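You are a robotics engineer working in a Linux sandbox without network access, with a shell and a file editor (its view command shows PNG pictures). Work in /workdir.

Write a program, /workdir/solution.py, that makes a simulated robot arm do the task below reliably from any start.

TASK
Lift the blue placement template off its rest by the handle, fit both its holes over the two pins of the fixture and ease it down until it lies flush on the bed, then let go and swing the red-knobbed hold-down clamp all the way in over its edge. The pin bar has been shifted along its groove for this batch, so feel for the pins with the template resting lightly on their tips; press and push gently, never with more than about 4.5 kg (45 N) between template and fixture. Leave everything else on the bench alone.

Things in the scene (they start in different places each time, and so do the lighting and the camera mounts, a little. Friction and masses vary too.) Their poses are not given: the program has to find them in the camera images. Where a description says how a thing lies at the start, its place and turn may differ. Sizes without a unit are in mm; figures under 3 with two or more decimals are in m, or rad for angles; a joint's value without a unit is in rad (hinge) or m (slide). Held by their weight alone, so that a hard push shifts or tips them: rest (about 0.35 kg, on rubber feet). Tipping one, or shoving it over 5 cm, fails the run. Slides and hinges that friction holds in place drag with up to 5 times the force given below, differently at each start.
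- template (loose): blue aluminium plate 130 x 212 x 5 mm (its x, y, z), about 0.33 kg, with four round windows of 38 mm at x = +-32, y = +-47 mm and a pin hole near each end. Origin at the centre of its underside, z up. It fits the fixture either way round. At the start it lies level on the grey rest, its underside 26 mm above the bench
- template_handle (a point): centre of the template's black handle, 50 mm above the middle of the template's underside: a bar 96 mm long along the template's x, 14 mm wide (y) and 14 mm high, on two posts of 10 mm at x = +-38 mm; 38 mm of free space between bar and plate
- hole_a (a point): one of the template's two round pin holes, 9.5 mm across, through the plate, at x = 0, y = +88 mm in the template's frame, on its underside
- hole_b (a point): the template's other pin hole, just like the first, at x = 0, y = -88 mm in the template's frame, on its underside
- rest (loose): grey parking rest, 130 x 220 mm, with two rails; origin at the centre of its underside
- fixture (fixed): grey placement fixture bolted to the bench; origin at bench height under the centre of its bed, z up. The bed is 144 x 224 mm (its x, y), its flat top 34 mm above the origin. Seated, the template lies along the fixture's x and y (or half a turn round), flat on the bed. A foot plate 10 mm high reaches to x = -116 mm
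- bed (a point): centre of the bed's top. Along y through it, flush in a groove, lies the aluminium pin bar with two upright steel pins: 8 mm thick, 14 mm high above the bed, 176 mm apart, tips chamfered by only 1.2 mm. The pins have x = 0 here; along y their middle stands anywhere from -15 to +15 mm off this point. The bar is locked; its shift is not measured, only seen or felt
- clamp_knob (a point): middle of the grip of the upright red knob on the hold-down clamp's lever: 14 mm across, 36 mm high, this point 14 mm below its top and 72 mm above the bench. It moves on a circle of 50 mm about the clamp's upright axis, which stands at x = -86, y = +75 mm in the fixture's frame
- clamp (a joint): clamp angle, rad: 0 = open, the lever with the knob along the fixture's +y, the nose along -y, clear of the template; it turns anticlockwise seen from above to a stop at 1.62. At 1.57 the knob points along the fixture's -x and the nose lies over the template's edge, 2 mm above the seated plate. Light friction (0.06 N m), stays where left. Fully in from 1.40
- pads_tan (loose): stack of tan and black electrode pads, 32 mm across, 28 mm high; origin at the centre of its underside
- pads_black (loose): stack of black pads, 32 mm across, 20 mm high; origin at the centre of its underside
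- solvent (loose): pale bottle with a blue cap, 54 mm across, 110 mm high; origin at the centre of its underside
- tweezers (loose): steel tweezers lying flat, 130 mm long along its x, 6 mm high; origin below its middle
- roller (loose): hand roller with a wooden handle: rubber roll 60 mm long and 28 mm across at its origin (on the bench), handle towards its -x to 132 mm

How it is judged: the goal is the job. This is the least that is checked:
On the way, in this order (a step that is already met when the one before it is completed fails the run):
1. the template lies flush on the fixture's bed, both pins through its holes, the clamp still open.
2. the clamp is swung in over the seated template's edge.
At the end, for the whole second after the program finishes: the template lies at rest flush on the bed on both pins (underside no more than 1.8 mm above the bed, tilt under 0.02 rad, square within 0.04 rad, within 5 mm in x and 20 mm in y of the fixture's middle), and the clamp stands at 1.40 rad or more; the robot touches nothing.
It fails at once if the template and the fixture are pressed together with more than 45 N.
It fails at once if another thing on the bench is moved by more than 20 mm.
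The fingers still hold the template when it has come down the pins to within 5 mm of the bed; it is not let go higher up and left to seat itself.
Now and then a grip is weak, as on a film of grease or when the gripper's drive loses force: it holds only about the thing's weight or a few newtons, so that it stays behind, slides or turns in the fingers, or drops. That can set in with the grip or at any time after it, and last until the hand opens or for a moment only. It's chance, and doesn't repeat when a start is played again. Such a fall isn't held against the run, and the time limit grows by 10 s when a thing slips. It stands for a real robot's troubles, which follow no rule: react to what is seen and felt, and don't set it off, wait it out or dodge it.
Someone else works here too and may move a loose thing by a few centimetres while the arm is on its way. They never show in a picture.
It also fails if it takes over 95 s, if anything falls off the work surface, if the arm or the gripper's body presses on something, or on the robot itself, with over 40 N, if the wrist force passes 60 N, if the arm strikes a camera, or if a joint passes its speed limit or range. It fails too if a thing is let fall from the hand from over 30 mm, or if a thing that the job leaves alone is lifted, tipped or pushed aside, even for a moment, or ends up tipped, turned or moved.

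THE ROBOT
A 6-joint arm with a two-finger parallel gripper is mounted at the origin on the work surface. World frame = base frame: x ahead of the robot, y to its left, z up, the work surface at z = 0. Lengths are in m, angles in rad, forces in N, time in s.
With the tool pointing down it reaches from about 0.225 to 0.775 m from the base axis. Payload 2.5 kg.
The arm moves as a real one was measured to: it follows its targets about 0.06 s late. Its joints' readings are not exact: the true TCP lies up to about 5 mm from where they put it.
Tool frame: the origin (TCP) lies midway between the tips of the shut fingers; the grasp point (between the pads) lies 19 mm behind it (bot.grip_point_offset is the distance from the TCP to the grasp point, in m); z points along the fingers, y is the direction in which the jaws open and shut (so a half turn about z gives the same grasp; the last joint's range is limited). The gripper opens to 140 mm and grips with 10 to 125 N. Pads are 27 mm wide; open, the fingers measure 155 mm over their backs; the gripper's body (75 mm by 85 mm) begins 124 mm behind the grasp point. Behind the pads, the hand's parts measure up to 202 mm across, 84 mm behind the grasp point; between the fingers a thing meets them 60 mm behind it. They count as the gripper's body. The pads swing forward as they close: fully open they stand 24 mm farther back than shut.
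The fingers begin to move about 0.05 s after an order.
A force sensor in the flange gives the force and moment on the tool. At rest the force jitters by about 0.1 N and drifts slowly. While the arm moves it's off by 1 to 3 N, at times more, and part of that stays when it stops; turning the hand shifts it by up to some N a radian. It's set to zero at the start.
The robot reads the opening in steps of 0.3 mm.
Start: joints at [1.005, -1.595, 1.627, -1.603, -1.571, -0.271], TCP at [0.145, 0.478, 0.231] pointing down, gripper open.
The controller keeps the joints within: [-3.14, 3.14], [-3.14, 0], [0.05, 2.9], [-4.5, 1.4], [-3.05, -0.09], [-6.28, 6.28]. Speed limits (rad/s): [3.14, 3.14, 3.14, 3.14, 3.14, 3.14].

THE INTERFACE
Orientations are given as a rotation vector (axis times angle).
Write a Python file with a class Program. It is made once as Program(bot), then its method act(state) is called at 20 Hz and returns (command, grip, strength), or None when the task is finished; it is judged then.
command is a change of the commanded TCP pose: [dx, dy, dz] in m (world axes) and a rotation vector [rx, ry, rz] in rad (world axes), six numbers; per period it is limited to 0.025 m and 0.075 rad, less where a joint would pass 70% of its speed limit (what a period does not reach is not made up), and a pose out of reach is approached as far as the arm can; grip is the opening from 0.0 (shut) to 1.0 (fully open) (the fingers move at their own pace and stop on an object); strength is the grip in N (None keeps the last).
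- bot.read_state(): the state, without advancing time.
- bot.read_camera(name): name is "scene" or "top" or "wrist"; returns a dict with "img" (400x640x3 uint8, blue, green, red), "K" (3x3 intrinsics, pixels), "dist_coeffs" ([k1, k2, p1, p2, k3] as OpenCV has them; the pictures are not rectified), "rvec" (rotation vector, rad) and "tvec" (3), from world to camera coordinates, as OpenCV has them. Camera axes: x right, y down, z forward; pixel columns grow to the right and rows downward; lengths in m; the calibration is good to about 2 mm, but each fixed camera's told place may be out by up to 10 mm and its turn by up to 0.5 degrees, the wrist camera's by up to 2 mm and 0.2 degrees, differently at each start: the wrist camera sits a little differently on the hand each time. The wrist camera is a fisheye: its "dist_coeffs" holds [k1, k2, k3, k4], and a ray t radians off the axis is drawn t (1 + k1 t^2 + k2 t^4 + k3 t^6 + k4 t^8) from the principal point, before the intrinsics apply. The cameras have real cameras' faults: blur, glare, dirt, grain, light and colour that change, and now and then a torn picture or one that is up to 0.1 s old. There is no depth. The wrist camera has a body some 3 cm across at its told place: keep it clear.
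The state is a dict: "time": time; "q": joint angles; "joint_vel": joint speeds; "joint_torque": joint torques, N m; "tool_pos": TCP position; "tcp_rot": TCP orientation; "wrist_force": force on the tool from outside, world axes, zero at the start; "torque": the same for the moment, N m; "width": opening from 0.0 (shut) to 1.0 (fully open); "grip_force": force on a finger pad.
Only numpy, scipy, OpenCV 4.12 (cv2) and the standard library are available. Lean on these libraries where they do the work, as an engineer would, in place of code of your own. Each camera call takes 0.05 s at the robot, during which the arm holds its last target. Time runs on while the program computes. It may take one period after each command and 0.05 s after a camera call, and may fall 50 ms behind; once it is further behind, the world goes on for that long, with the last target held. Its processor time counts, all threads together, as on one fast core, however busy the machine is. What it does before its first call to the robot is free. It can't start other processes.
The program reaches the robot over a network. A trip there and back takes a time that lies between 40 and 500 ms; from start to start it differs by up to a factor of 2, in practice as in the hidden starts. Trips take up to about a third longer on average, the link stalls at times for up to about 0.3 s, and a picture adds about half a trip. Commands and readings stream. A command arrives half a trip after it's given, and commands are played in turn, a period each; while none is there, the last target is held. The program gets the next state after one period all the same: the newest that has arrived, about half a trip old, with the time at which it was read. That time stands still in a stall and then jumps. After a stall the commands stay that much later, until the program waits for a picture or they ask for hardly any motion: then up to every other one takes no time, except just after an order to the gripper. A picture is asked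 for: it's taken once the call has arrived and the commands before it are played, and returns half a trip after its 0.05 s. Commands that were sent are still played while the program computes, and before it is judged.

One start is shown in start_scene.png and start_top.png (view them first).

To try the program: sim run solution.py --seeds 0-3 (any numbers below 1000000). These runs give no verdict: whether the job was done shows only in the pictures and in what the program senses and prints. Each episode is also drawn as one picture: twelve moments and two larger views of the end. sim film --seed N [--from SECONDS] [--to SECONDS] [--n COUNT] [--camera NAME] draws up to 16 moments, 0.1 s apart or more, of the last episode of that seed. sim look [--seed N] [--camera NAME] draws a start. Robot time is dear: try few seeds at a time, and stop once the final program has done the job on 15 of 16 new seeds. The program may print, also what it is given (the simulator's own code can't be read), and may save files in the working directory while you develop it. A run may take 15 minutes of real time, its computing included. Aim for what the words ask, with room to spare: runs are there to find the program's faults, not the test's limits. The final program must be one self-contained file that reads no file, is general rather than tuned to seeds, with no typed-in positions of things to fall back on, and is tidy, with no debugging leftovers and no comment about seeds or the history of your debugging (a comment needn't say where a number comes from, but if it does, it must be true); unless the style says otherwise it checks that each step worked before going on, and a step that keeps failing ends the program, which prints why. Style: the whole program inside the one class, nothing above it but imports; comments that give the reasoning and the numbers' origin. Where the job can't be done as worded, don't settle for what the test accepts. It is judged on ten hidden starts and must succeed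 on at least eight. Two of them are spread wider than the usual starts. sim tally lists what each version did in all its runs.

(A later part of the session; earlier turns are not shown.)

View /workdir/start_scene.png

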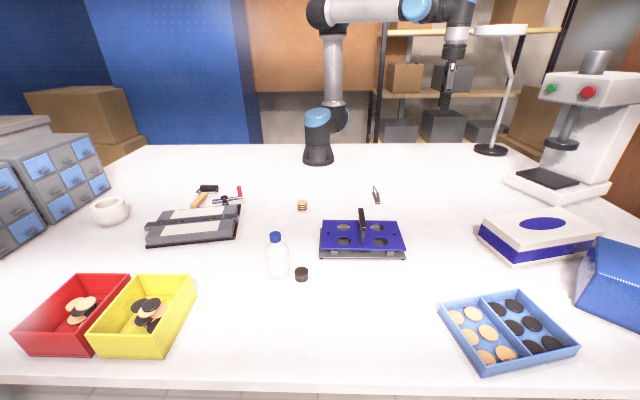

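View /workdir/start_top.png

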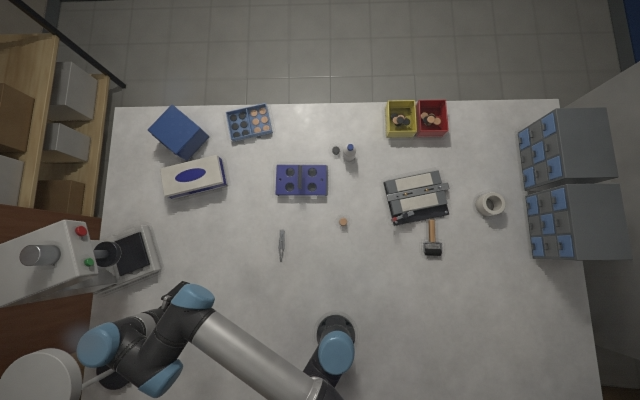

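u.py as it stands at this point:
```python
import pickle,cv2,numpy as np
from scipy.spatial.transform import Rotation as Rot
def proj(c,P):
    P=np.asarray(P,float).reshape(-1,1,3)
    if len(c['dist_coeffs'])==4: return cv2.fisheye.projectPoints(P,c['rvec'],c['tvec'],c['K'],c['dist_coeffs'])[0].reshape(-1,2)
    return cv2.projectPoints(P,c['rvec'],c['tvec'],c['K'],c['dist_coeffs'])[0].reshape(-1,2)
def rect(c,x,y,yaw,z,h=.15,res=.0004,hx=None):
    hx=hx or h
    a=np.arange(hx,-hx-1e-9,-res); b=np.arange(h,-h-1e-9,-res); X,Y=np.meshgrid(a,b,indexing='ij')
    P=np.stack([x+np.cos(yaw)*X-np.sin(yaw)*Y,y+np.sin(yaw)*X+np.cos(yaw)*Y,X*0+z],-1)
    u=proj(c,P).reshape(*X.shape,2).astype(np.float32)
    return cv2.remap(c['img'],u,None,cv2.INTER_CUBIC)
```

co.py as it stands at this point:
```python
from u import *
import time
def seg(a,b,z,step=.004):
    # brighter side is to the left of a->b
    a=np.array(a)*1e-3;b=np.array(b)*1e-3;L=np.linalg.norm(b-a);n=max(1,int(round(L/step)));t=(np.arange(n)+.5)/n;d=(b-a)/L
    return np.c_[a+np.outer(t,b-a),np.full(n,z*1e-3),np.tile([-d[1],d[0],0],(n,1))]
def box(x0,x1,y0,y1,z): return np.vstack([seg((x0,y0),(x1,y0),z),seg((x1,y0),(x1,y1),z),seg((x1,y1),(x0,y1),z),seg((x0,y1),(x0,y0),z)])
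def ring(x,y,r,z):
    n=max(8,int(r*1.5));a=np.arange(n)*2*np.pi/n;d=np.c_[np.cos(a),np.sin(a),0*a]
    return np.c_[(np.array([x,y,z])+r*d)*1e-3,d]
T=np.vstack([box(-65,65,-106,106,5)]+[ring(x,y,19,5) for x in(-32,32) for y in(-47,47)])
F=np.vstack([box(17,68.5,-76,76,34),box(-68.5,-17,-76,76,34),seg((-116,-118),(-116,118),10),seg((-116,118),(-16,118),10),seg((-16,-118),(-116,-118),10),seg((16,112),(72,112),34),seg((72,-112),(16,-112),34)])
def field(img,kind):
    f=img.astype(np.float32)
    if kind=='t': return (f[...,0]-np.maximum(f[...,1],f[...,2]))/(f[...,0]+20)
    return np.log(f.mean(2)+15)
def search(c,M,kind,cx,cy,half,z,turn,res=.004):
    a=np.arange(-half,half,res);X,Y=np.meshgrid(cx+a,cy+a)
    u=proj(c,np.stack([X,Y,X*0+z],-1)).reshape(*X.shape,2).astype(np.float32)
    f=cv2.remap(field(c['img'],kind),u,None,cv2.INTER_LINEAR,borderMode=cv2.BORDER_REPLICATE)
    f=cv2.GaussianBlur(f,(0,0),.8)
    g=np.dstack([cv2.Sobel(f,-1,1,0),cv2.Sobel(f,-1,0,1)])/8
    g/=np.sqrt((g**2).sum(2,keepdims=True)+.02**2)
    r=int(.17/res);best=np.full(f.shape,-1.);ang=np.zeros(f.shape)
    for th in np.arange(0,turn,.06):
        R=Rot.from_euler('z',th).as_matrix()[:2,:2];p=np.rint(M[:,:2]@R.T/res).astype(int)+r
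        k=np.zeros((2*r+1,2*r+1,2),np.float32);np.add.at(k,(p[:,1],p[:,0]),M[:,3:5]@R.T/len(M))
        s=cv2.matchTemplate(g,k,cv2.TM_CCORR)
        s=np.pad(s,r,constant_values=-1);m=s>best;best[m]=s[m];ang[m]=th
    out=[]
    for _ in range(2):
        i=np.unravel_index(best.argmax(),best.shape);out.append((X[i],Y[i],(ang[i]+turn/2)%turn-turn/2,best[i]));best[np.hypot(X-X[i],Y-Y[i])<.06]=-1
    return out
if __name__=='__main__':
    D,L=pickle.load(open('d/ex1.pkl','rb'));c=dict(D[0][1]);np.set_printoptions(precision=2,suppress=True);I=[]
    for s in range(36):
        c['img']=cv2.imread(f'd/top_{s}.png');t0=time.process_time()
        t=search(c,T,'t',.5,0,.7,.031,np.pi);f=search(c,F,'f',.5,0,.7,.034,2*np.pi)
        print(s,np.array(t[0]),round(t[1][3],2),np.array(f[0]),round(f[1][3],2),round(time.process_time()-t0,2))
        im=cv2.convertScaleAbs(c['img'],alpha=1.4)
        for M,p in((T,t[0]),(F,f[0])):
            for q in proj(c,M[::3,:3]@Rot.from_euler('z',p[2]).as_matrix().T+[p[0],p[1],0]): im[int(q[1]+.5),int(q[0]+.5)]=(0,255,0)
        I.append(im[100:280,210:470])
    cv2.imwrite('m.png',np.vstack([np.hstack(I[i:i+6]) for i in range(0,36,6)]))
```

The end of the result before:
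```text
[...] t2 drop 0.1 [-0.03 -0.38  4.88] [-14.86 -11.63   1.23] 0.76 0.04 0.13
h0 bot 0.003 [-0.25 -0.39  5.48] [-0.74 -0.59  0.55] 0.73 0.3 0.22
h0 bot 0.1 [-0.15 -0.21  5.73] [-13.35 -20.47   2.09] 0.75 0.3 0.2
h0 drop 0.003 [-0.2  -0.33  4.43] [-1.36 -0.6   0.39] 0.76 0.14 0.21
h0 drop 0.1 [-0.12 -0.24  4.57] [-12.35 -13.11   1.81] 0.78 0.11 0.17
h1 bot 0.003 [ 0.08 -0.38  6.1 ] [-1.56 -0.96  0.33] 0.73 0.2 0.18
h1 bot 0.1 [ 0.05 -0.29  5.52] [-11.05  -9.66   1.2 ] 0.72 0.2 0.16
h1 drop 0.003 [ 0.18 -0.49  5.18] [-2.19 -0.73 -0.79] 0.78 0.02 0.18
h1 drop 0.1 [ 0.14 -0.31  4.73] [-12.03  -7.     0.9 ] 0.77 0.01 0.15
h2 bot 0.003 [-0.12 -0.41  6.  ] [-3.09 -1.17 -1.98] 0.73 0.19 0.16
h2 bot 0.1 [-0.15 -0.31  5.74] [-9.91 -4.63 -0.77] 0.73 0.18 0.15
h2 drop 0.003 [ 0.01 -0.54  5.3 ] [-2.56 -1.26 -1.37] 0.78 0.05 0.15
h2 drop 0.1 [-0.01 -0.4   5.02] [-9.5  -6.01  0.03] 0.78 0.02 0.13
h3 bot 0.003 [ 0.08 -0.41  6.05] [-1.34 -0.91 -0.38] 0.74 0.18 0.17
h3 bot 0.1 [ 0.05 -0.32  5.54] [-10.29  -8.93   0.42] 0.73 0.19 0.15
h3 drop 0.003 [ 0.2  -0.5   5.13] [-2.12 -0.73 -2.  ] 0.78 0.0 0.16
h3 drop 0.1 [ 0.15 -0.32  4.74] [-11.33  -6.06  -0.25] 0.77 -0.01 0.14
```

```bash
cd /workdir; cat > solution.py <<'E'
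import cv2
import numpy as np
from scipy.ndimage import gaussian_filter1d
from scipy.optimize import least_squares
from scipy.spatial.transform import Rotation as Rot
from scipy.special import ndtr


class Program:
    """Seat the placement template on the fixture's pins and swing the clamp in.

    The top camera says roughly where things are. Pins and held template are then both measured with the wrist
    camera from about the same arm pose, so that the errors of joints and camera mount drop out of the difference.
    The template is lowered by feel; if it lands on the pin tips it is slid over them until the holes find them.

    The job is a generator that yields one command per period. Poses are (position, Rotation) pairs. The "hand"
    frame is the tool frame turned half round about its x, so that its z points up like that of the things.
    """

    class Setback(Exception):
        """A step failed in a way that taking the template afresh may cure."""

    class Stop(Exception):
        """The job cannot go on."""

    PERIOD = 0.05
    UP = np.array([0.0, 0.0, 1.0])
    HALF_TURN = Rot.from_euler("z", np.pi)
    TOOL_TO_HAND = Rot.from_euler("x", np.pi)

    # Sizes from the task description, m and rad.
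    JAW_SPAN = 0.140
    REST_HEIGHT = 0.026
    PLATE = 0.005
    HANDLE_HEIGHT = 0.050
    BED_HEIGHT = 0.034
    PIN_HEIGHT = 0.014
    BAR_TRAVEL = 0.015
    CLAMP_AXIS = np.array([-0.086, 0.075, 0.0])
    CLAMP_ARM = 0.050
    CLAMP_STOP = 1.62
    KNOB = 0.014

    # Marks on the pin bar, measured in wrist pictures: two dark slots that move with the bar, and in each a brass
    # screw that stays with the fixture.
    SLOT_CENTRE = 0.045
    SLOT_HALF = 0.0207
    SCREW_RADIUS = 0.0055

    GRIP = 60.0             # N; the template weighs 3.3 N, the rest keeps it from turning between the pads
    CARRY_HEIGHT = 0.130    # of the template's underside: 20 mm over the bottle, the tallest thing in the way
    TRAVEL_HEIGHT = 0.170   # of the empty hand's fingertips
    SPEED = 0.40            # m/s at the peak; the controller cuts commands off at 0.5 m/s and 1.5 rad/s
    TURN_SPEED = 1.1        # rad/s at the peak

    # Readings can be more than half a second late, so a force threshold alone cannot keep contact gentle. Near
    # contact the command is never let run more than LEAD ahead of the last reported position, which bounds the
    # force at about STIFFNESS * LEAD = 16 N however slow the link is.
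    STIFFNESS = 13e3        # N/m, measured by pressing the template on the pin tips
    LEAD = 0.0012
    TOUCH = 6.0             # N; well above the sensor's 1 to 3 N of wander
    RESTING = 7.0           # N on the pin tips while feeling for the holes

    def __init__(self, bot):
        self.bot = bot
        self.build_models()
        self.state = bot.read_state()
        self.pos, self.rot = self.reported_pose()       # the commanded hand pose
        self.home = self.pos, self.rot
        self.opening = self.JAW_SPAN
        self.hand_over_template = self.HANDLE_HEIGHT - bot.grip_point_offset
        self.held = None                                # the template's pose in the hand, while it is gripped
        self.fixture = self.bar_shift = None
        self.force_zero, self.sag = np.zeros(3), np.zeros(3)
        self.job = self.run()

    def act(self, state):
        self.state = state
        try:
            return next(self.job), self.opening / self.JAW_SPAN, self.GRIP
        except StopIteration:
            return None
        except self.Stop as reason:
            print(f"Stopped at {state['time']:.1f} s: {reason}")
            return None

    # ------------------------------------------------------------------ the job

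    def run(self):
        fixture, template = self.survey()
        yield from self.measure_fixture(fixture)
        for _ in range(4):
            try:
                template = yield from self.find_template(template)
                yield from self.pick(template)
                yield from self.carry()
                yield from self.seat()
                yield from self.let_go()
                yield from self.check_seated()
                break
            except self.Setback as reason:
                print(f"At {self.state['time']:.1f} s {reason}; taking the template afresh.")
                template = self.reported_pose()[0], self.level(self.rot)
                yield from self.let_go()
        else:
            raise self.Stop("the template could not be seated in four tries.")
        yield from self.close_clamp()

    def survey(self):
        """Rough poses of fixture and template from the top camera, searched for over all the arm can reach."""
        for _ in range(3):
            cam = self.bot.read_camera("top")
            fixture, fixture_score = self.search(cam, self.log_brightness(cam), self.fixture_outline, (0.4, 0.0),
                                                 0.65, 0.0, self.BED_HEIGHT, np.arange(-np.pi, np.pi, 0.06))
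            template, template_score = self.search_template(cam, (0.4, 0.0), 0.65, self.REST_HEIGHT)
            if fixture_score > 0.45 and template_score > 0.55:
                return fixture, template
        raise self.Stop("the top camera does not show both fixture and template.")

    def measure_fixture(self, rough):
        """Measure the fixture's pose and the bar's shift before the template hides them."""
        # Standing back 60 mm keeps the fingers from hiding the red knob, which tells the fixture's ends apart.
        yield from self.travel(self.point(rough, [-0.06, 0, 0]), rough[1], 0.15)
        for _ in range(3):
            cam = yield from self.look()
            angles = self.yaw(rough[1]) + np.arange(-0.12, 0.13, 0.02)
            pose, _ = self.search(cam, self.log_brightness(cam), self.fixture_outline, rough[0], 0.05, 0.0,
                                  self.BED_HEIGHT, angles, cell=0.002)
            pose, _ = self.fit_fixture(cam, pose)
            either_way = [pose, (pose[0], pose[1] * self.HALF_TURN)]
            knobs = [self.knob_angle(cam, way) for way in either_way]
            with_open_clamp = [way for way, angle in zip(either_way, knobs) if angle is not None and angle < 0.3]
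            if with_open_clamp:
                pose = with_open_clamp[0]
                break
            yield from self.move(self.pos + self.rot.apply([-0.015, 0.02, 0]))
        else:
            raise self.Stop("no fixture with an open clamp is where the top camera saw it.")

        # Close views from different spots, so that glare or dirt spoils only one, until two agree to 0.8 mm.
        views = []
        for x, y in ((-0.035, 0.0), (-0.02, -0.012), (-0.05, 0.015), (-0.03, -0.03), (-0.06, 0.0)):
            yield from self.move(self.point(pose, [x, y, 0.08]), pose[1])
            cam = yield from self.look()
            seen, support = self.fit_fixture(cam, pose)
            if support < 0.45:
                continue
            shift = self.slot_shift(cam, seen)
            view = np.r_[seen[0], self.yaw(pose[1].inv() * seen[1]), shift, self.point(seen, [0, shift, 0])[:2]]
            agreeing = [other for other in views if np.linalg.norm(other[5:] - view[5:]) < 0.0008]
            views.append(view)
            if agreeing:
                views = agreeing + [view]
                break
        if not views:
            raise self.Stop("the fixture's edges cannot be made out from close by.")
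        middle = np.median(views, axis=0)
        self.fixture = middle[:3], pose[1] * Rot.from_euler("z", middle[3])
        self.bar_shift = middle[4]

    def find_template(self, guess):
        """Find the template near a guessed pose. It may have been moved, or have fallen and lie aslant."""
        for _ in range(3):
            rot = self.facing(guess[1])
            yield from self.travel(guess[0] + rot.apply([-0.05, 0, 0]), rot, self.TRAVEL_HEIGHT)
            cam = yield from self.look()
            pose, support = self.locate_template(cam, guess[0])
            if support > 0.5:
                return pose[0], self.facing(pose[1])
            yield from self.travel(*self.home, self.home[0][2])
            guess, _ = self.search_template(self.bot.read_camera("top"), (0.4, 0.0), 0.65, self.REST_HEIGHT)
        raise self.Stop("the template is nowhere to be seen with its handle up.")

    def pick(self, template):
        """Grip the handle and lift a little, to see that the template comes along."""
        self.opening = 0.07
        # Look again with the fingertips 15 mm over the handle and once more with them round it, because
        # someone may have moved the template since the last picture.
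        for clearance, tolerance in ((0.041, 0.008), (0.0, 0.003)):
            for _ in range(3):
                yield from self.move(self.point(template, [0, 0, self.hand_over_template + clearance]), template[1])
                seen = yield from self.see_template(template)
                if seen is None:
                    raise self.Setback("the template went out of sight under the hand")
                moved = np.linalg.norm((seen[0] - template[0])[:2])
                template = seen
                if moved < tolerance:
                    break
        yield from self.move(self.point(template, [0, 0, self.hand_over_template]), template[1])

        self.opening = 0.0
        yield from self.wait_for(lambda: self.state["grip_force"] > self.GRIP / 2 or self.gap() < 0.006, 3.0)
        yield from self.hold(4)
        if not 0.009 < self.gap() < 0.02 or self.state["grip_force"] < self.GRIP / 2:
            raise self.Setback("the fingers did not close firmly on the 14 mm handle")
        self.held = gripped = -self.hand_over_template * self.UP, Rot.identity()

        # Straight up and slowly, since it may lie on the pins; 18 mm frees it from them and is no fall to speak of.
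        start = self.pos
        yield from self.move(start + 0.018 * self.UP, speed=0.04)
        yield from self.see_held()
        if np.linalg.norm(self.held[0] - gripped[0]) > 0.006 or self.held[1].magnitude() > 0.1:
            yield from self.tare()
            yield from self.lower(start[2])
            raise self.Setback("the template slid in the fingers as it was lifted")

    def carry(self):
        """Bring the holes over the pins, 5 mm above their tips."""
        yield from self.move(np.r_[self.pos[:2], self.CARRY_HEIGHT - self.held[0][2]], speed=0.25)
        yield from self.move(*self.hand_for(self.CARRY_HEIGHT - self.BED_HEIGHT), speed=0.3)
        # The handle can slide 26 mm down the pads before it drops out, so first stop that far up and look.
        for gap in (0.028, 0.005):
            yield from self.move(*self.hand_for(self.PIN_HEIGHT + gap), speed=0.2)
            yield from self.see_held()
        yield from self.move(*self.hand_for(self.PIN_HEIGHT + 0.005))

    def seat(self):
        """Lower the template by feel until it lies on the bed, dealing with whatever stops it on the way."""
        yield from self.look()
        yield from self.tare()
        route = self.feeling_route()
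        for _ in range(16):
            # The pictures give heights to about 2 mm: aim 4 mm below the bed, and keep the fingertips off the plate.
            floor = self.pos[2] - min(self.height() + 0.004, -self.held[0][2] - self.PLATE - 0.003)
            touched = yield from self.lower(floor)
            yield from self.see_held()
            force = yield from self.mean_force()
            side = np.linalg.norm(force[:2])
            if self.height() < 0.0045 and (force[2] > max(side, self.TOUCH - 2) or not touched):
                return
            if not touched and force[2] < self.TOUCH - 2:
                raise self.Setback("the fingers slid down the handle while the template stood on the pins")
            if side > max(2.5, 0.25 * force[2]):
                # A chamfer or a pin's flank pushes towards the hole's centre: give way.
                yield from self.move(self.pos + np.r_[force[:2] / side * 0.0004, 0])
                yield from self.look()
            elif force[2] > self.TOUCH - 2:
                if self.height() < self.PIN_HEIGHT - 0.005:
                    break
                yield from self.feel_for_pins(route, force[2])
        raise self.Setback("the template stuck on the pins")

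    def feeling_route(self):
        """Hand positions (x, y) to slide through: round the spot seen, then along the bar's whole travel.

        Hole and chamfer catch within 0.75 + 1.2 mm, so lanes 2.2 mm apart leave no gaps.
        """
        lane, near = 0.0022, 0.004
        ends = [end * (self.BAR_TRAVEL + 0.002) - self.bar_shift for end in (-1, 1)]
        corners = [(0, near), (0, -near), (lane, -near), (lane, near), (-lane, near), (-lane, -near), (0, -near),
                   (0, ends[0]), (0, ends[1])]
        return [self.point((self.pos, self.fixture[1]), [x, y, 0])[:2] for x, y in corners]

    def feel_for_pins(self, route, load):
        """Slide the template on the pin tips, and stop in the middle of a stretch where they cease to carry it."""
        yield from self.move(self.pos + (load - self.RESTING) / self.STIFFNESS * self.UP)
        yield from self.look()
        unloaded = []
        while True:
            if not route:
                raise self.Setback("the holes were not felt anywhere along the bar's travel")
            force = self.force()
            if force[2] < 0.4 * self.RESTING:
                unloaded.append((self.state["tool_pos"] - self.sag)[:2])
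            caught = np.linalg.norm(force[:2]) > 2 * self.RESTING
            if unloaded and (caught or force[2] > 0.7 * self.RESTING
                             or np.linalg.norm(unloaded[-1] - unloaded[0]) > 0.0025):
                yield from self.move(np.r_[(unloaded[0] + unloaded[-1]) / 2, self.pos[2]])
                break
            if caught:
                break
            way = route[0] - self.pos[:2]
            distance = np.linalg.norm(way)
            if distance < 1e-5:
                route.pop(0)
                continue
            # 4 mm/s. The arm is softer sideways than downwards, so the lead may be twice as long.
            stride = np.clip(2 * self.LEAD - np.linalg.norm(self.lag()[:2]), 1e-5, 0.0002)
            yield from self.step(self.pos + np.r_[way * min(1.0, stride / distance), 0])
        yield from self.look()

    def let_go(self):
        """Open the fingers and draw them up clear of the handle."""
        self.held = None
        self.opening = 0.05
        yield from self.wait_for(lambda: self.gap() > 0.035, 2.0)
        yield from self.move(self.pos + self.rot.apply(0.05 * self.UP), speed=0.2)

    def check_seated(self):
        on_pins = self.point(self.fixture, [0, self.bar_shift, self.BED_HEIGHT]), self.fixture[1]
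        seen = yield from self.see_template(on_pins)
        # On the pin tips it would stand 14 mm higher, or lean by 0.2 rad.
        if seen is None or seen[0][2] - on_pins[0][2] > 0.007 or (on_pins[1].inv() * seen[1]).magnitude() > 0.08:
            raise self.Setback("the released template did not lie flush on the bed")

    def close_clamp(self):
        """Straddle the knob and push it round to its stop with the inner face of one pad.

        The pad turns with the lever and the knob is free to slide on it, so an error in the circle builds no force.
        """
        self.opening = 0.034
        play = (self.opening - self.KNOB) / 2
        angle = 0.0
        for _ in range(3):
            pos, rot = self.hand_at_knob(angle, 0.0)
            yield from self.travel(pos, rot, 0.115)
            yield from self.move(pos, speed=0.15)
            yield from self.look()
            yield from self.tare()
            yield from self.move(*self.hand_at_knob(angle, play - 0.004))
            angle = yield from self.push_knob(angle - 0.004 / self.CLAMP_ARM, play)
            yield from self.move(*self.hand_at_knob(min(angle, self.CLAMP_STOP), 0.0))
            yield from self.move(self.pos + 0.055 * self.UP, speed=0.2)
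            yield from self.move(self.pos + self.rot.apply([-0.03, 0, 0]))
            angle = self.knob_angle((yield from self.look()), self.fixture)
            if angle is None:
                raise self.Stop("the clamp's knob cannot be seen after the swing.")
            if angle > 1.5:
                print(f"Done at {self.state['time']:.1f} s: template seated, clamp seen at {angle:.2f} rad.")
                return
        raise self.Stop(f"the clamp goes no further than {angle:.2f} rad.")

    def push_knob(self, angle, play):
        """Push from the given clamp angle until the knob resists; return the angle reached."""
        deadline = self.state["time"] + 25
        while angle < self.CLAMP_STOP + 0.15 and self.state["time"] < deadline:
            # Friction takes up to 5 * 0.06 N m / 50 mm = 6 N; 12 N is the stop or an obstacle.
            if np.linalg.norm(self.force()[:2]) > 12:
                break
            lead, stride = (0.006, 0.002) if angle < self.CLAMP_STOP - 0.12 else (0.003, 0.0005)
            angle += np.clip(lead - np.linalg.norm(self.lag()), 0.1 * stride, stride) / self.CLAMP_ARM
            yield from self.step(*self.hand_at_knob(angle, play))
        return angle

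    # ------------------------------------------------------------------ geometry

    @staticmethod
    def point(pose, local):
        return pose[0] + pose[1].apply(local)

    @staticmethod
    def yaw(rot):
        x_axis = rot.apply([1.0, 0.0, 0.0])
        return np.arctan2(x_axis[1], x_axis[0])

    def level(self, rot):
        return Rot.from_euler("z", self.yaw(rot))

    def facing(self, rot):
        """Of the template's two equal ways round, the one that needs the smaller turn to the fixture."""
        return rot if np.cos(self.yaw(rot) - self.yaw(self.fixture[1])) >= 0 else rot * self.HALF_TURN

    def hand_for(self, height):
        """The hand pose that holds the template level, holes over the pins, at a height above the bed."""
        rot = self.fixture[1] * self.held[1].inv()
        return self.point(self.fixture, [0, self.bar_shift, self.BED_HEIGHT + height]) - rot.apply(self.held[0]), rot

    def height(self):
        """Height of the held template above the bed."""
        return self.point(self.reported_pose(), self.held[0])[2] - self.fixture[0][2] - self.BED_HEIGHT

    def knob_at(self, fixture, angle, z):
        return self.point(fixture, self.CLAMP_AXIS + [-self.CLAMP_ARM * np.sin(angle), self.CLAMP_ARM * np.cos(angle), z])

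    def hand_at_knob(self, angle, ahead):
        """Jaws along the knob's path, their middle `ahead` of it; fingertips 13 mm over the knob's foot."""
        rot = self.fixture[1] * Rot.from_euler("z", angle - np.pi / 2)
        return self.knob_at(self.fixture, angle, 0.063) + rot.apply([0, -ahead, 0]), rot

    # ------------------------------------------------------------------ moving and feeling

    def reported_pose(self):
        return np.array(self.state["tool_pos"]), Rot.from_rotvec(self.state["tcp_rot"]) * self.TOOL_TO_HAND

    def gap(self):
        return self.state["width"] * self.JAW_SPAN

    def force(self):
        return self.state["wrist_force"] - self.force_zero

    def lag(self):
        """How far the last reported position is behind the commanded one."""
        return self.state["tool_pos"] - self.sag - self.pos

    def step(self, pos, rot=None):
        """Command one period. Fingers that have closed on nothing mean that the template is gone."""
        if self.held is not None and self.gap() < 0.006:
            raise self.Setback("the template slipped out of the fingers")
        rot = self.rot if rot is None else rot
        command = np.r_[pos - self.pos, (rot * self.rot.inv()).as_rotvec()]
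        self.pos, self.rot = pos, rot
        yield command

    def hold(self, periods):
        for _ in range(periods):
            yield from self.step(self.pos)

    def wait_for(self, condition, seconds):
        deadline = self.state["time"] + seconds
        while not condition() and self.state["time"] < deadline:
            yield from self.hold(1)

    def move(self, pos, rot=None, speed=SPEED):
        """Straight line with a cosine speed profile, at most 1 m/s^2 and 3 rad/s^2."""
        start, start_rot = self.pos, self.rot
        turn = np.zeros(3) if rot is None else (rot * start_rot.inv()).as_rotvec()
        length, angle = np.linalg.norm(pos - start), np.linalg.norm(turn)
        duration = np.pi * max(length / speed / 2, angle / self.TURN_SPEED / 2, np.sqrt(length / 2), np.sqrt(angle / 6))
        periods = int(duration / self.PERIOD) + 1
        for share in (1 - np.cos(np.pi * np.arange(1, periods + 1) / periods)) / 2:
            yield from self.step(start + share * (pos - start), Rot.from_rotvec(share * turn) * start_rot)

    def travel(self, pos, rot, height):
        """Take the empty hand over a point at the given height, rising to that height first."""
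        if self.pos[2] < height - 0.002:
            yield from self.move(np.r_[self.pos[:2], height])
        yield from self.move(np.r_[pos[:2], height], rot)

    def lower(self, floor):
        """Go down at 6 mm/s at most until something is felt (True) or the hand is at the floor height (False)."""
        last_progress = self.state["time"]
        while self.pos[2] > floor:
            force = self.force()
            stride = np.clip(self.LEAD - self.lag()[2], 0.0, 0.0003)
            if stride > 2e-5:
                last_progress = self.state["time"]
            if max(force[2], np.linalg.norm(force[:2])) > self.TOUCH or self.state["time"] > last_progress + 1.5:
                return True
            yield from self.step(self.pos - stride * self.UP)
        return False

    def mean_force(self):
        readings = []
        for _ in range(4):
            yield from self.hold(1)
            readings.append(self.force())
        return np.mean(readings, axis=0)

    def tare(self):
        """With the arm at rest and free: zero the force, and note how far gravity pulls the hand off its target."""
        self.force_zero = self.force_zero + (yield from self.mean_force())
        self.sag = self.state["tool_pos"] - self.pos

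    def look(self):
        """A wrist picture with the arm at rest. It waits for all commands, so the state after it is up to date."""
        yield from self.hold(5)     # the arm lags by 0.06 s and a picture may be 0.1 s old
        cam = self.bot.read_camera("wrist")
        self.state = self.bot.read_state()
        pos, rot = self.reported_pose()
        if np.linalg.norm(pos - self.pos) > 0.005:
            # More than contact can explain: the controller cut a command short. Count on from where the arm is.
            self.pos, self.rot = pos, rot
        return cam

    # ------------------------------------------------------------------ seeing

    def see_template(self, expected):
        """The template's pose close to an expected one, or None."""
        for _ in range(2):
            cam = yield from self.look()
            pose, support = self.fit_template(cam, expected)
            if support < 0.55:
                pose, support = max((pose, support), self.locate_template(cam, expected[0]), key=lambda fit: fit[1])
            if support > 0.4:
                return pose[0], self.facing(pose[1])
        return None

    def see_held(self):
        """Measure anew how the template sits in the hand. It can slide down the pads and turn about their normal."""
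        cam = yield from self.look()
        pos, rot = self.reported_pose()
        colour = self.blueness(cam)
        best, best_support = None, 0.4
        for drop, turn in [(0, 0)] + [(d, t) for d in (0, 0.012, 0.024, -0.015) for t in (0, -0.2, 0.2)]:
            guess = pos + rot.apply(self.held[0] - drop * self.UP), rot * self.held[1] * Rot.from_euler("y", turn)
            pose, support = self.fit_template(cam, guess, colour, free_roll=False)
            if support > best_support:
                best, best_support = pose, support
            if best_support > 0.65:
                break
        if best is not None:
            self.held = rot.inv().apply(best[0] - pos), rot.inv() * best[1]

    def locate_template(self, cam, near):
        """Search for the template, first lying level as on its rest, then at other heights and leaning."""
        colour = self.blueness(cam)
        leans = [(0, 0), (0.25, 0), (-0.25, 0), (0, 0.3), (0, -0.3)]
        best = None, -1.0
        for z in (self.REST_HEIGHT, 0.0, 0.05):
            (pos, rot), _ = self.search_template(cam, near, 0.15, z)
            for lean in leans:
                found = self.fit_template(cam, (pos, rot * Rot.from_euler("xy", lean)), colour)
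                if found[1] > best[1] and -0.015 < found[0][0][2] < 0.1:
                    best = found
                if best[1] > 0.75:
                    return best
        return best

    def search_template(self, cam, centre, reach, z):
        return self.search(cam, self.blue_share(cam), self.template_edges, centre, reach, z, self.PLATE,
                           np.arange(-np.pi / 2, np.pi / 2, 0.06))

    def fit_template(self, cam, guess, colour=None, free_roll=True):
        """Refine a template pose. A picture gives the tilt only to about 0.02 rad, so a smaller one is ignored."""
        colour = self.blueness(cam) if colour is None else colour
        # Leave out the edges whose wall faces the camera: there the blue ends somewhere down the wall.
        eye = guess[1].inv().apply(-Rot.from_rotvec(cam["rvec"]).inv().apply(cam["tvec"]) - guess[0])
        edges = self.template_edges
        edges = edges[np.sum((edges[:, :3] - eye) * edges[:, 3:6], axis=1) < 0.02]
        slack = [0.05, 0.05, 0.05, 0.3 if free_roll else 0.003, 0.3, 0.3]
        pose, support = self.fit(cam, colour, edges, guess, slack, (8, 5, 3, 2), 0.015)
        turn = guess[1].inv() * pose[1]
        if np.linalg.norm(turn.as_rotvec()[:2]) < 0.05:
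            return self.fit(cam, colour, edges, (pose[0], guess[1] * self.level(turn)),
                            [0.05, 0.05, 0.05, 1e-5, 1e-5, 0.3], (3, 2), 0.015)
        return pose, support

    def fit_fixture(self, cam, guess):
        return self.fit(cam, self.brightness(cam), self.bed_edges, guess,
                        [0.05, 0.05, 0.005, 1e-5, 1e-5, 0.3], (4, 3, 2), 0.008)

    def slot_shift(self, cam, fixture):
        """The bar's shift: the one at which its two slots best explain the darkness along its centre line."""
        y = np.arange(-0.082, 0.082, 0.0004)
        y = y[np.abs(np.abs(y) - self.SLOT_CENTRE) > self.SCREW_RADIUS + 0.0015]
        across = [-0.001, 0.001, -0.009, 0.009]     # two lines in the slots, two beside them
        points = self.point(fixture, [(x, along, self.BED_HEIGHT) for x in across for along in y])
        lines = self.sample(self.brightness(cam), self.project(cam, points.reshape(4, -1, 3)))
        darkness = 1 - lines[:2].mean(0) / (lines[2:].mean(0) + 0.01)
        shifts = np.arange(-self.BAR_TRAVEL - 0.001, self.BAR_TRAVEL + 0.001, 0.0001)
        inside = self.SLOT_HALF - np.abs(np.abs(y - shifts[:, None]) - self.SLOT_CENTRE)
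        slots = ndtr(inside / 0.001)                # blurred by about 1 mm, as in the pictures
        return shifts[np.argmax(np.corrcoef(darkness, slots)[0, 1:])]

    def knob_angle(self, cam, fixture):
        """The clamp's angle from where on its circle the knob shows red, or None."""
        angles = np.arange(-0.3, 2.0, 0.02)
        points = np.array([[self.knob_at(fixture, a, z) for z in (0.062, 0.07, 0.078)] for a in angles])
        blue, green, red = np.moveaxis(self.sample(cam["img"].astype(np.float32), self.project(cam, points)), 2, 0)
        # Green close to blue tells the red knob from the tan pads and the roller's wooden handle.
        redness = gaussian_filter1d(((red - green - np.abs(green - blue)) / (red + 20)).mean(1), 2)
        if redness.max() < 0.08:
            return None
        weight = np.maximum(redness - redness.max() / 2, 0) * (np.abs(angles - angles[redness.argmax()]) < 0.3)
        return np.average(angles, weights=weight)

    def search(self, cam, field, edges, centre, reach, z, face, angles, cell=0.004):
        """Best level pose within `reach` of a centre, and its score (1 = every edge there, the right way round).

        The picture is mapped on to the plane `face` above the origin's height z, and the directions of its
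        gradients are correlated with the model's, which makes the score nearly independent of the lighting.
        """
        margin = int(0.17 / cell)                   # the models' radius, in cells
        steps = cell * np.arange(-margin - int(reach / cell), margin + int(reach / cell) + 1)
        x, y = np.meshgrid(centre[0] + steps, centre[1] + steps)
        plan = self.sample(field, self.project(cam, np.dstack([x, y, np.full_like(x, z + face)])))
        plan = cv2.GaussianBlur(plan, (0, 0), 0.8)
        slope = np.dstack([cv2.Sobel(plan, -1, 1, 0), cv2.Sobel(plan, -1, 0, 1)]) / 8
        slope /= np.sqrt(np.sum(slope ** 2, axis=2, keepdims=True) + 0.02 ** 2)
        best = None, -np.inf
        for angle in angles:
            rot = Rot.from_euler("z", angle)
            column, row = (np.rint(rot.apply(edges[:, :3])[:, :2] / cell).astype(int) + margin).T
            kernel = np.zeros((2 * margin + 1, 2 * margin + 1, 2), np.float32)
            np.add.at(kernel, (row, column), rot.apply(edges[:, 3:6])[:, :2] / len(edges))
            _, score, _, (j, i) = cv2.minMaxLoc(cv2.matchTemplate(slope, kernel, cv2.TM_CCORR))
            if score > best[1]:
                best = (np.array([x[0, j + margin], y[i + margin, 0], z]), rot), score
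        return best

    def fit(self, cam, field, edges, guess, slack, reaches, faintest):
        """Pull a model on to the picture's edges; return its pose and the share of its points found in place.

        `slack` is how far position (m) and turn (rad, own axes) are expected to be off, `reaches` how many pixels
        to look to either side in each round. A seventh unknown is how far light bleeds over all edges, in pixels.
        """
        is_line = edges[:, 6] == 1
        scatter = np.r_[slack, 0.5]

        def place(x):
            return guess[0] + x[:3], guess[1] * Rot.from_rotvec(x[3:6])

        def pixels(x, nudge=0.0):
            return self.project(cam, self.point(place(x), edges[:, :3] + nudge))

        def miss(x):
            return np.sum((pixels(x) - seen) * across, axis=1) + x[6] * ~is_line

        def cost(x):
            # Saturating, so that fingers and shadows have no say; good points scatter by 0.4 pixels at most.
            error = miss(x)[found]
            return np.r_[error / np.hypot(1, 6 * error / reach) / 0.4, x / scatter]

        x = np.zeros(7)
        for reach in reaches:
            at = pixels(x)
            along = pixels(x, 0.001 * np.cross(edges[:, 3:6], self.UP)) - at
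            along /= np.linalg.norm(along, axis=1, keepdims=True) + 1e-12
            across = along[:, ::-1] * [1, -1]
            offsets = np.arange(-reach - 2, reach + 2.01, 0.25)
            grid = at[:, None] + offsets[:, None] * across[:, None]
            profile = np.mean([self.sample(field, grid + k * along[:, None]) for k in (-1, 0, 1)], axis=0)
            response = np.where(is_line[:, None], 16 * gaussian_filter1d(profile, 2.8, order=2, mode="nearest"),
                                4 * gaussian_filter1d(profile, 2.8, order=1, mode="nearest"))
            k = 8 + response[:, 8:-8].argmax(axis=1)
            before, peak, after = (response[np.arange(len(k)), k + j] for j in (-1, 0, 1))
            found = (peak > faintest) & (peak > before) & (peak > after)
            vertex = offsets[k] + 0.125 * (after - before) / np.maximum(2 * peak - before - after, 1e-9)
            seen = at + vertex[:, None] * across
            x = least_squares(cost, x, x_scale=np.minimum(scatter, [1e-3] * 3 + [1e-2] * 3 + [1]), method="lm",
                              ftol=1e-4, max_nfev=80).x
        return place(x), np.mean(found & (np.abs(miss(x)) < 0.7))

    @staticmethod
    def project(cam, points):
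        lens = cv2.fisheye if len(cam["dist_coeffs"]) == 4 else cv2
        local = Rot.from_rotvec(cam["rvec"]).apply(points.reshape(-1, 3)) + cam["tvec"]
        local[:, 2] = np.maximum(local[:, 2], 1e-3)
        pixels = lens.projectPoints(local[:, None], np.zeros(3), np.zeros(3), cam["K"], cam["dist_coeffs"])[0]
        return pixels.reshape(*points.shape[:-1], 2)

    @staticmethod
    def sample(field, pixels):
        return cv2.remap(field, pixels.astype(np.float32), None, cv2.INTER_LINEAR, borderMode=cv2.BORDER_REPLICATE)

    # The searches use ratios, which hardly change with the light; the fits use plain differences, which keep a
    # blurred edge in its place.

    @staticmethod
    def brightness(cam):
        return cv2.cvtColor(cam["img"], cv2.COLOR_BGR2GRAY).astype(np.float32) / 255

    def log_brightness(self, cam):
        return np.log(self.brightness(cam) + 0.06)

    @staticmethod
    def blueness(cam):
        blue, green, red = cv2.split(cam["img"].astype(np.float32))
        return (blue - (green + red) / 2) / 255

    @staticmethod
    def blue_share(cam):
        blue, green, red = cv2.split(cam["img"].astype(np.float32))
        return (blue - np.maximum(green, red)) / (blue + 20)

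    # ------------------------------------------------------------------ edge models

    def build_models(self):
        """Rows of: a point, the direction to its brighter (or bluer) side, and 1 if it lies on a thin dark line.

        Sizes here are in mm. Those of the bed's two pale panels, of the gaps beside the bar and the foot plate's
        length were measured in wrist pictures; the rest is from the task description.
        """
        plate = self.polyline([(-65, -106), (65, -106), (65, 106), (-65, 106), (-65, -106)], 5)
        angles = np.linspace(0, 2 * np.pi, 28, endpoint=False)
        outward = np.c_[np.cos(angles), np.sin(angles), 0 * angles]
        windows = [np.c_[([x, y, 5] + 19 * outward) / 1000, outward, 0 * angles] for x in (-32, 32) for y in (-47, 47)]
        self.template_edges = np.vstack([plate] + windows)

        half_bed = np.vstack([self.polyline([(19, -76), (68.5, -76), (68.5, 76), (19, 76)], 34),
                              self.polyline([(19, 112), (70, 112)], 34), self.polyline([(70, -112), (19, -112)], 34)])
        bed = np.vstack([half_bed, half_bed * [-1, -1, 1, -1, -1, 1, 1]])
        foot = self.polyline([(-76, -118), (-116, -118), (-116, 118), (-76, 118)], 10)
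        self.fixture_outline = np.vstack([bed, foot])
        # For the close fit the gaps beside the bar give x and the turn, the ends of panels and bed y and the height.
        gaps = [self.polyline([(x, -108), (x, 108)], 34, is_line=1) for x in (-15.3, 15.3)]
        self.bed_edges = np.vstack([bed[np.abs(bed[:, 4]) > 0.5]] + gaps)

    @staticmethod
    def polyline(corners, z, is_line=0):
        """Edge points every 4 mm, with the brighter side on the left."""
        rows = []
        for a, b in zip(np.array(corners, float), np.array(corners[1:], float)):
            length = np.linalg.norm(b - a)
            count = round(length / 4)
            dx, dy = (b - a) / length
            xy = a + np.outer((np.arange(count) + 0.5) / count, b - a)
            rows.append(np.c_[xy / 1000, np.tile([z / 1000, -dy, dx, 0, is_line], (count, 1))])
        return np.vstack(rows)
E
cat > off.py <<'E'
from u import *; from solution import Program; import time
np.set_printoptions(precision=2,suppress=True,linewidth=200)
Z=lambda a:Rot.from_euler('z',a)
class B:
    grip_point_offset=.0188
    def read_state(s): return {'tool_pos':np.zeros(3),'tcp_rot':np.array([np.pi,0,0])}
P=Program(B())
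E
cat > t4.py <<'E'
from off import *
D,L=pickle.load(open('d/ex1.pkl','rb'));c=dict(D[0][1])
for s in range(36):
    c['img']=cv2.imread(f'd/top_{s}.png');t=time.process_time()
    f,a=P.search(c,P.log_brightness(c),P.fixture_outline,(.4,0),.65,0,.034,np.arange(-1.5,1.5,.06))
    g,b=P.search(c,P.log_brightness(c),P.fixture_outline,(.4,0),.65,0,.034,np.arange(1.5,4.7,.06))
    h,d=P.search_template(c,(.4,0),.65,.026)
    print(s,f[0][:2],round(a,2),'flip',g[0][:2],round(b,2),h[0][:2],round(d,2),round(time.process_time()-t,2))
for fn in('ex1','ex2_0','ex2_1'):
  D,L=pickle.load(open(f'd/{fn}.pkl','rb'))
  for tag,c,st in D:
    if tag in('f0','f1','f2','f3'):
      f,a=P.search(c,P.log_brightness(c),P.fixture_outline,st['tool_pos'],.08,0,.034,np.arange(-.4,.4,.02),.002)
      f,q=P.fit_fixture(c,f);s=P.slot_shift(c,f)
      print(fn,tag,round(a,2),f[0]*1e3,round(P.yaw(f[1]),4),round(q,2),round(s*1e3,2),P.point(f,[0,s,0])*1e3,P.knob_angle(c,f),P.knob_angle(c,(f[0],f[1]*P.HALF_TURN)))
    if tag in('t0','t1'):
      t=time.process_time();f,q=P.locate_template(c,st['tool_pos']);print(tag,f[0]*1e3,f[1].as_rotvec(),q,time.process_time()-t)
E
python3 t4.py
```

```text
0 [0.68 0.13] 0.75 flip [ 0.9 -0.3] 0.56 [ 0.58 -0.26] 0.96 2.05
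1 [ 0.56 -0.29] 0.88 flip [ 0.56 -0.29] 0.66 [0.62 0.15] 0.95 2.03
2 [0.51 0.22] 0.83 flip [0.51 0.22] 0.51 [ 0.58 -0.26] 0.95 2.03
3 [0.67 0.14] 0.78 flip [0.49 0.14] 0.53 [ 0.48 -0.2 ] 0.96 2.03
4 [0.59 0.15] 0.9 flip [0.59 0.15] 0.64 [ 0.6  -0.16] 0.96 2.08
5 [0.52 0.1 ] 0.9 flip [0.52 0.1 ] 0.6 [ 0.58 -0.23] 0.96 2.06
6 [0.5  0.14] 0.88 flip [0.48 0.15] 0.7 [ 0.54 -0.27] 0.95 2.07
7 [0.59 0.19] 0.83 flip [0.59 0.19] 0.56 [ 0.56 -0.25] 0.96 2.08
8 [0.62 0.24] 0.81 flip [0.62 0.24] 0.6 [ 0.56 -0.19] 0.96 2.05
9 [ 0.62 -0.15] 0.82 flip [ 0.44 -0.18] 0.53 [0.55 0.24] 0.94 2.1
10 [0.66 0.11] 0.89 flip [0.66 0.11] 0.63 [ 0.56 -0.15] 0.96 2.11
11 [0.47 0.11] 0.88 flip [0.47 0.11] 0.67 [ 0.59 -0.26] 0.95 2.1
12 [0.5 0.3] 0.69 flip [ 0.9 -0.3] 0.59 [ 0.54 -0.24] 0.94 2.14
13 [ 0.6  -0.26] 0.77 flip [ 0.59 -0.26] 0.53 [0.62 0.2 ] 0.92 2.06
14 [ 0.69 -0.17] 0.81 flip [ 0.5  -0.21] 0.51 [0.56 0.3 ] 0.95 2.08
15 [0.56 0.15] 0.84 flip [0.47 0.18] 0.54 [ 0.69 -0.14] 0.93 2.05
16 [0.61 0.15] 0.78 flip [0.6  0.15] 0.59 [ 0.56 -0.26] 0.95 2.06
17 [0.53 0.1 ] 0.8 flip [0.53 0.1 ] 0.6 [ 0.57 -0.36] 0.96 2.06
18 [ 0.7 -0.2] 0.84 flip [ 0.69 -0.2 ] 0.68 [0.58 0.17] 0.97 2.11
19 [0.51 0.27] 0.81 flip [0.51 0.27] 0.53 [ 0.53 -0.23] 0.95 2.09
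20 [0.51 0.14] 0.78 flip [0.51 0.14] 0.58 [ 0.48 -0.27] 0.94 2.09
21 [0.49 0.11] 0.81 flip [0.49 0.11] 0.55 [ 0.62 -0.21] 0.96 2.14
22 [ 0.59 -0.28] 0.73 flip [0.9  0.26] 0.54 [0.61 0.18] 0.9 2.13
23 [0.7 0.2] 0.85 flip [0.71 0.2 ] 0.53 [ 0.58 -0.26] 0.93 2.11
24 [0.56 0.12] 0.81 flip [0.56 0.12] 0.53 [ 0.66 -0.21] 0.97 2.1
25 [0.52 0.2 ] 0.75 flip [-0.06  0.51] 0.58 [ 0.54 -0.14] 0.95 2.08
26 [0.62 0.25] 0.93 flip [0.62 0.25] 0.7 [ 0.64 -0.22] 0.94 2.07
27 [ 0.54 -0.18] 0.9 flip [ 0.54 -0.18] 0.61 [0.68 0.12] 0.96 2.05
28 [0.54 0.13] 0.77 flip [0.36 0.16] 0.55 [ 0.53 -0.29] 0.93 2.11
29 [0.47 0.08] 0.89 flip [0.47 0.08] 0.6 [ 0.57 -0.34] 0.97 2.05
30 [0.6  0.14] 0.73 flip [ 0.9 -0.3] 0.6 [ 0.54 -0.21] 0.95 2.09
31 [ 0.62 -0.15] 0.88 flip [ 0.62 -0.15] 0.65 [0.61 0.21] 0.96 2.12
32 [0.67 0.24] 0.76 flip [0.83 0.34] 0.48 [ 0.58 -0.32] 0.95 2.13
33 [0.61 0.14] 0.78 flip [0.61 0.14] 0.55 [ 0.53 -0.21] 0.97 2.07
34 [0.54 0.18] 0.76 flip [-0.07  0.52] 0.57 [ 0.6  -0.26] 0.91 2.06
35 [0.59 0.23] 0.87 flip [0.59 0.23] 0.65 [ 0.56 -0.14] 0.96 2.03
ex1 f0 0.47 [675.15 126.95  -0.64] -0.2425 0.89 -13.6 [671.88 113.74  -0.64] 0.09401977488208353 None
ex1 f1 0.51 [674.63 127.74  -1.13] -0.2412 0.9 -14.0 [671.29 114.14  -1.13] 0.06323604150759177 None
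ex1 f2 0.4 [674.91 127.86  -0.31] -0.2446 0.9 -14.0 [671.52 114.28  -0.31] 0.1298775073097025 None
ex1 f3 0.42 [674.61 128.05  -0.65] -0.2412 0.87 -14.3 [671.19 114.16  -0.65] 0.13309444940726728 None
t0 [ 576.88 -268.49   26.32] [-0.   -0.   -0.03] 0.911504424778761 0.4144004019999983
t1 [ 577.26 -268.26   25.8 ] [-0.    0.   -0.03] 0.831858407079646 0.11383242600000187
ex2_0 f0 0.77 [ 550.95 -300.4     1.16] -0.1556 0.97 -14.4 [ 548.72 -314.63    1.16] 0.13211846482280443 None
ex2_0 f1 0.76 [ 550.75 -300.74   -0.97] -0.157 1.0 -14.7 [ 548.46 -315.26   -0.97] None None
ex2_0 f2 0.77 [ 550.71 -300.75   -1.  ] -0.1566 0.99 -14.6 [ 548.44 -315.17   -1.  ] 0.10181399257159675 None
t0 [628.73 155.81  25.77] [-0.   -0.    0.43] 0.9734513274336283 0.4154671900000011
t1 [629.97 154.92  27.4 ] [-0.    0.    0.43] 0.831858407079646 0.12297823299999777
ex2_1 f0 0.55 [501.38 220.05  -2.73] -0.2104 0.86 4.9 [502.4  224.85  -2.73] None None
ex2_1 f1 0.56 [501.29 220.21  -2.95] -0.2083 0.86 4.8 [502.28 224.91  -2.95] None None
ex2_1 f2 0.55 [501.17 220.13  -2.49] -0.2089 0.84 4.9 [502.19 224.92  -2.49] None None
t0 [ 576.99 -274.71   25.95] [-0.   -0.   -0.62] 0.9026548672566371 0.41513243800000055
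t1 [ 577.28 -272.96   25.78] [-0.01  0.01 -0.62] 0.7533039647577092 0.1394650159999884
```

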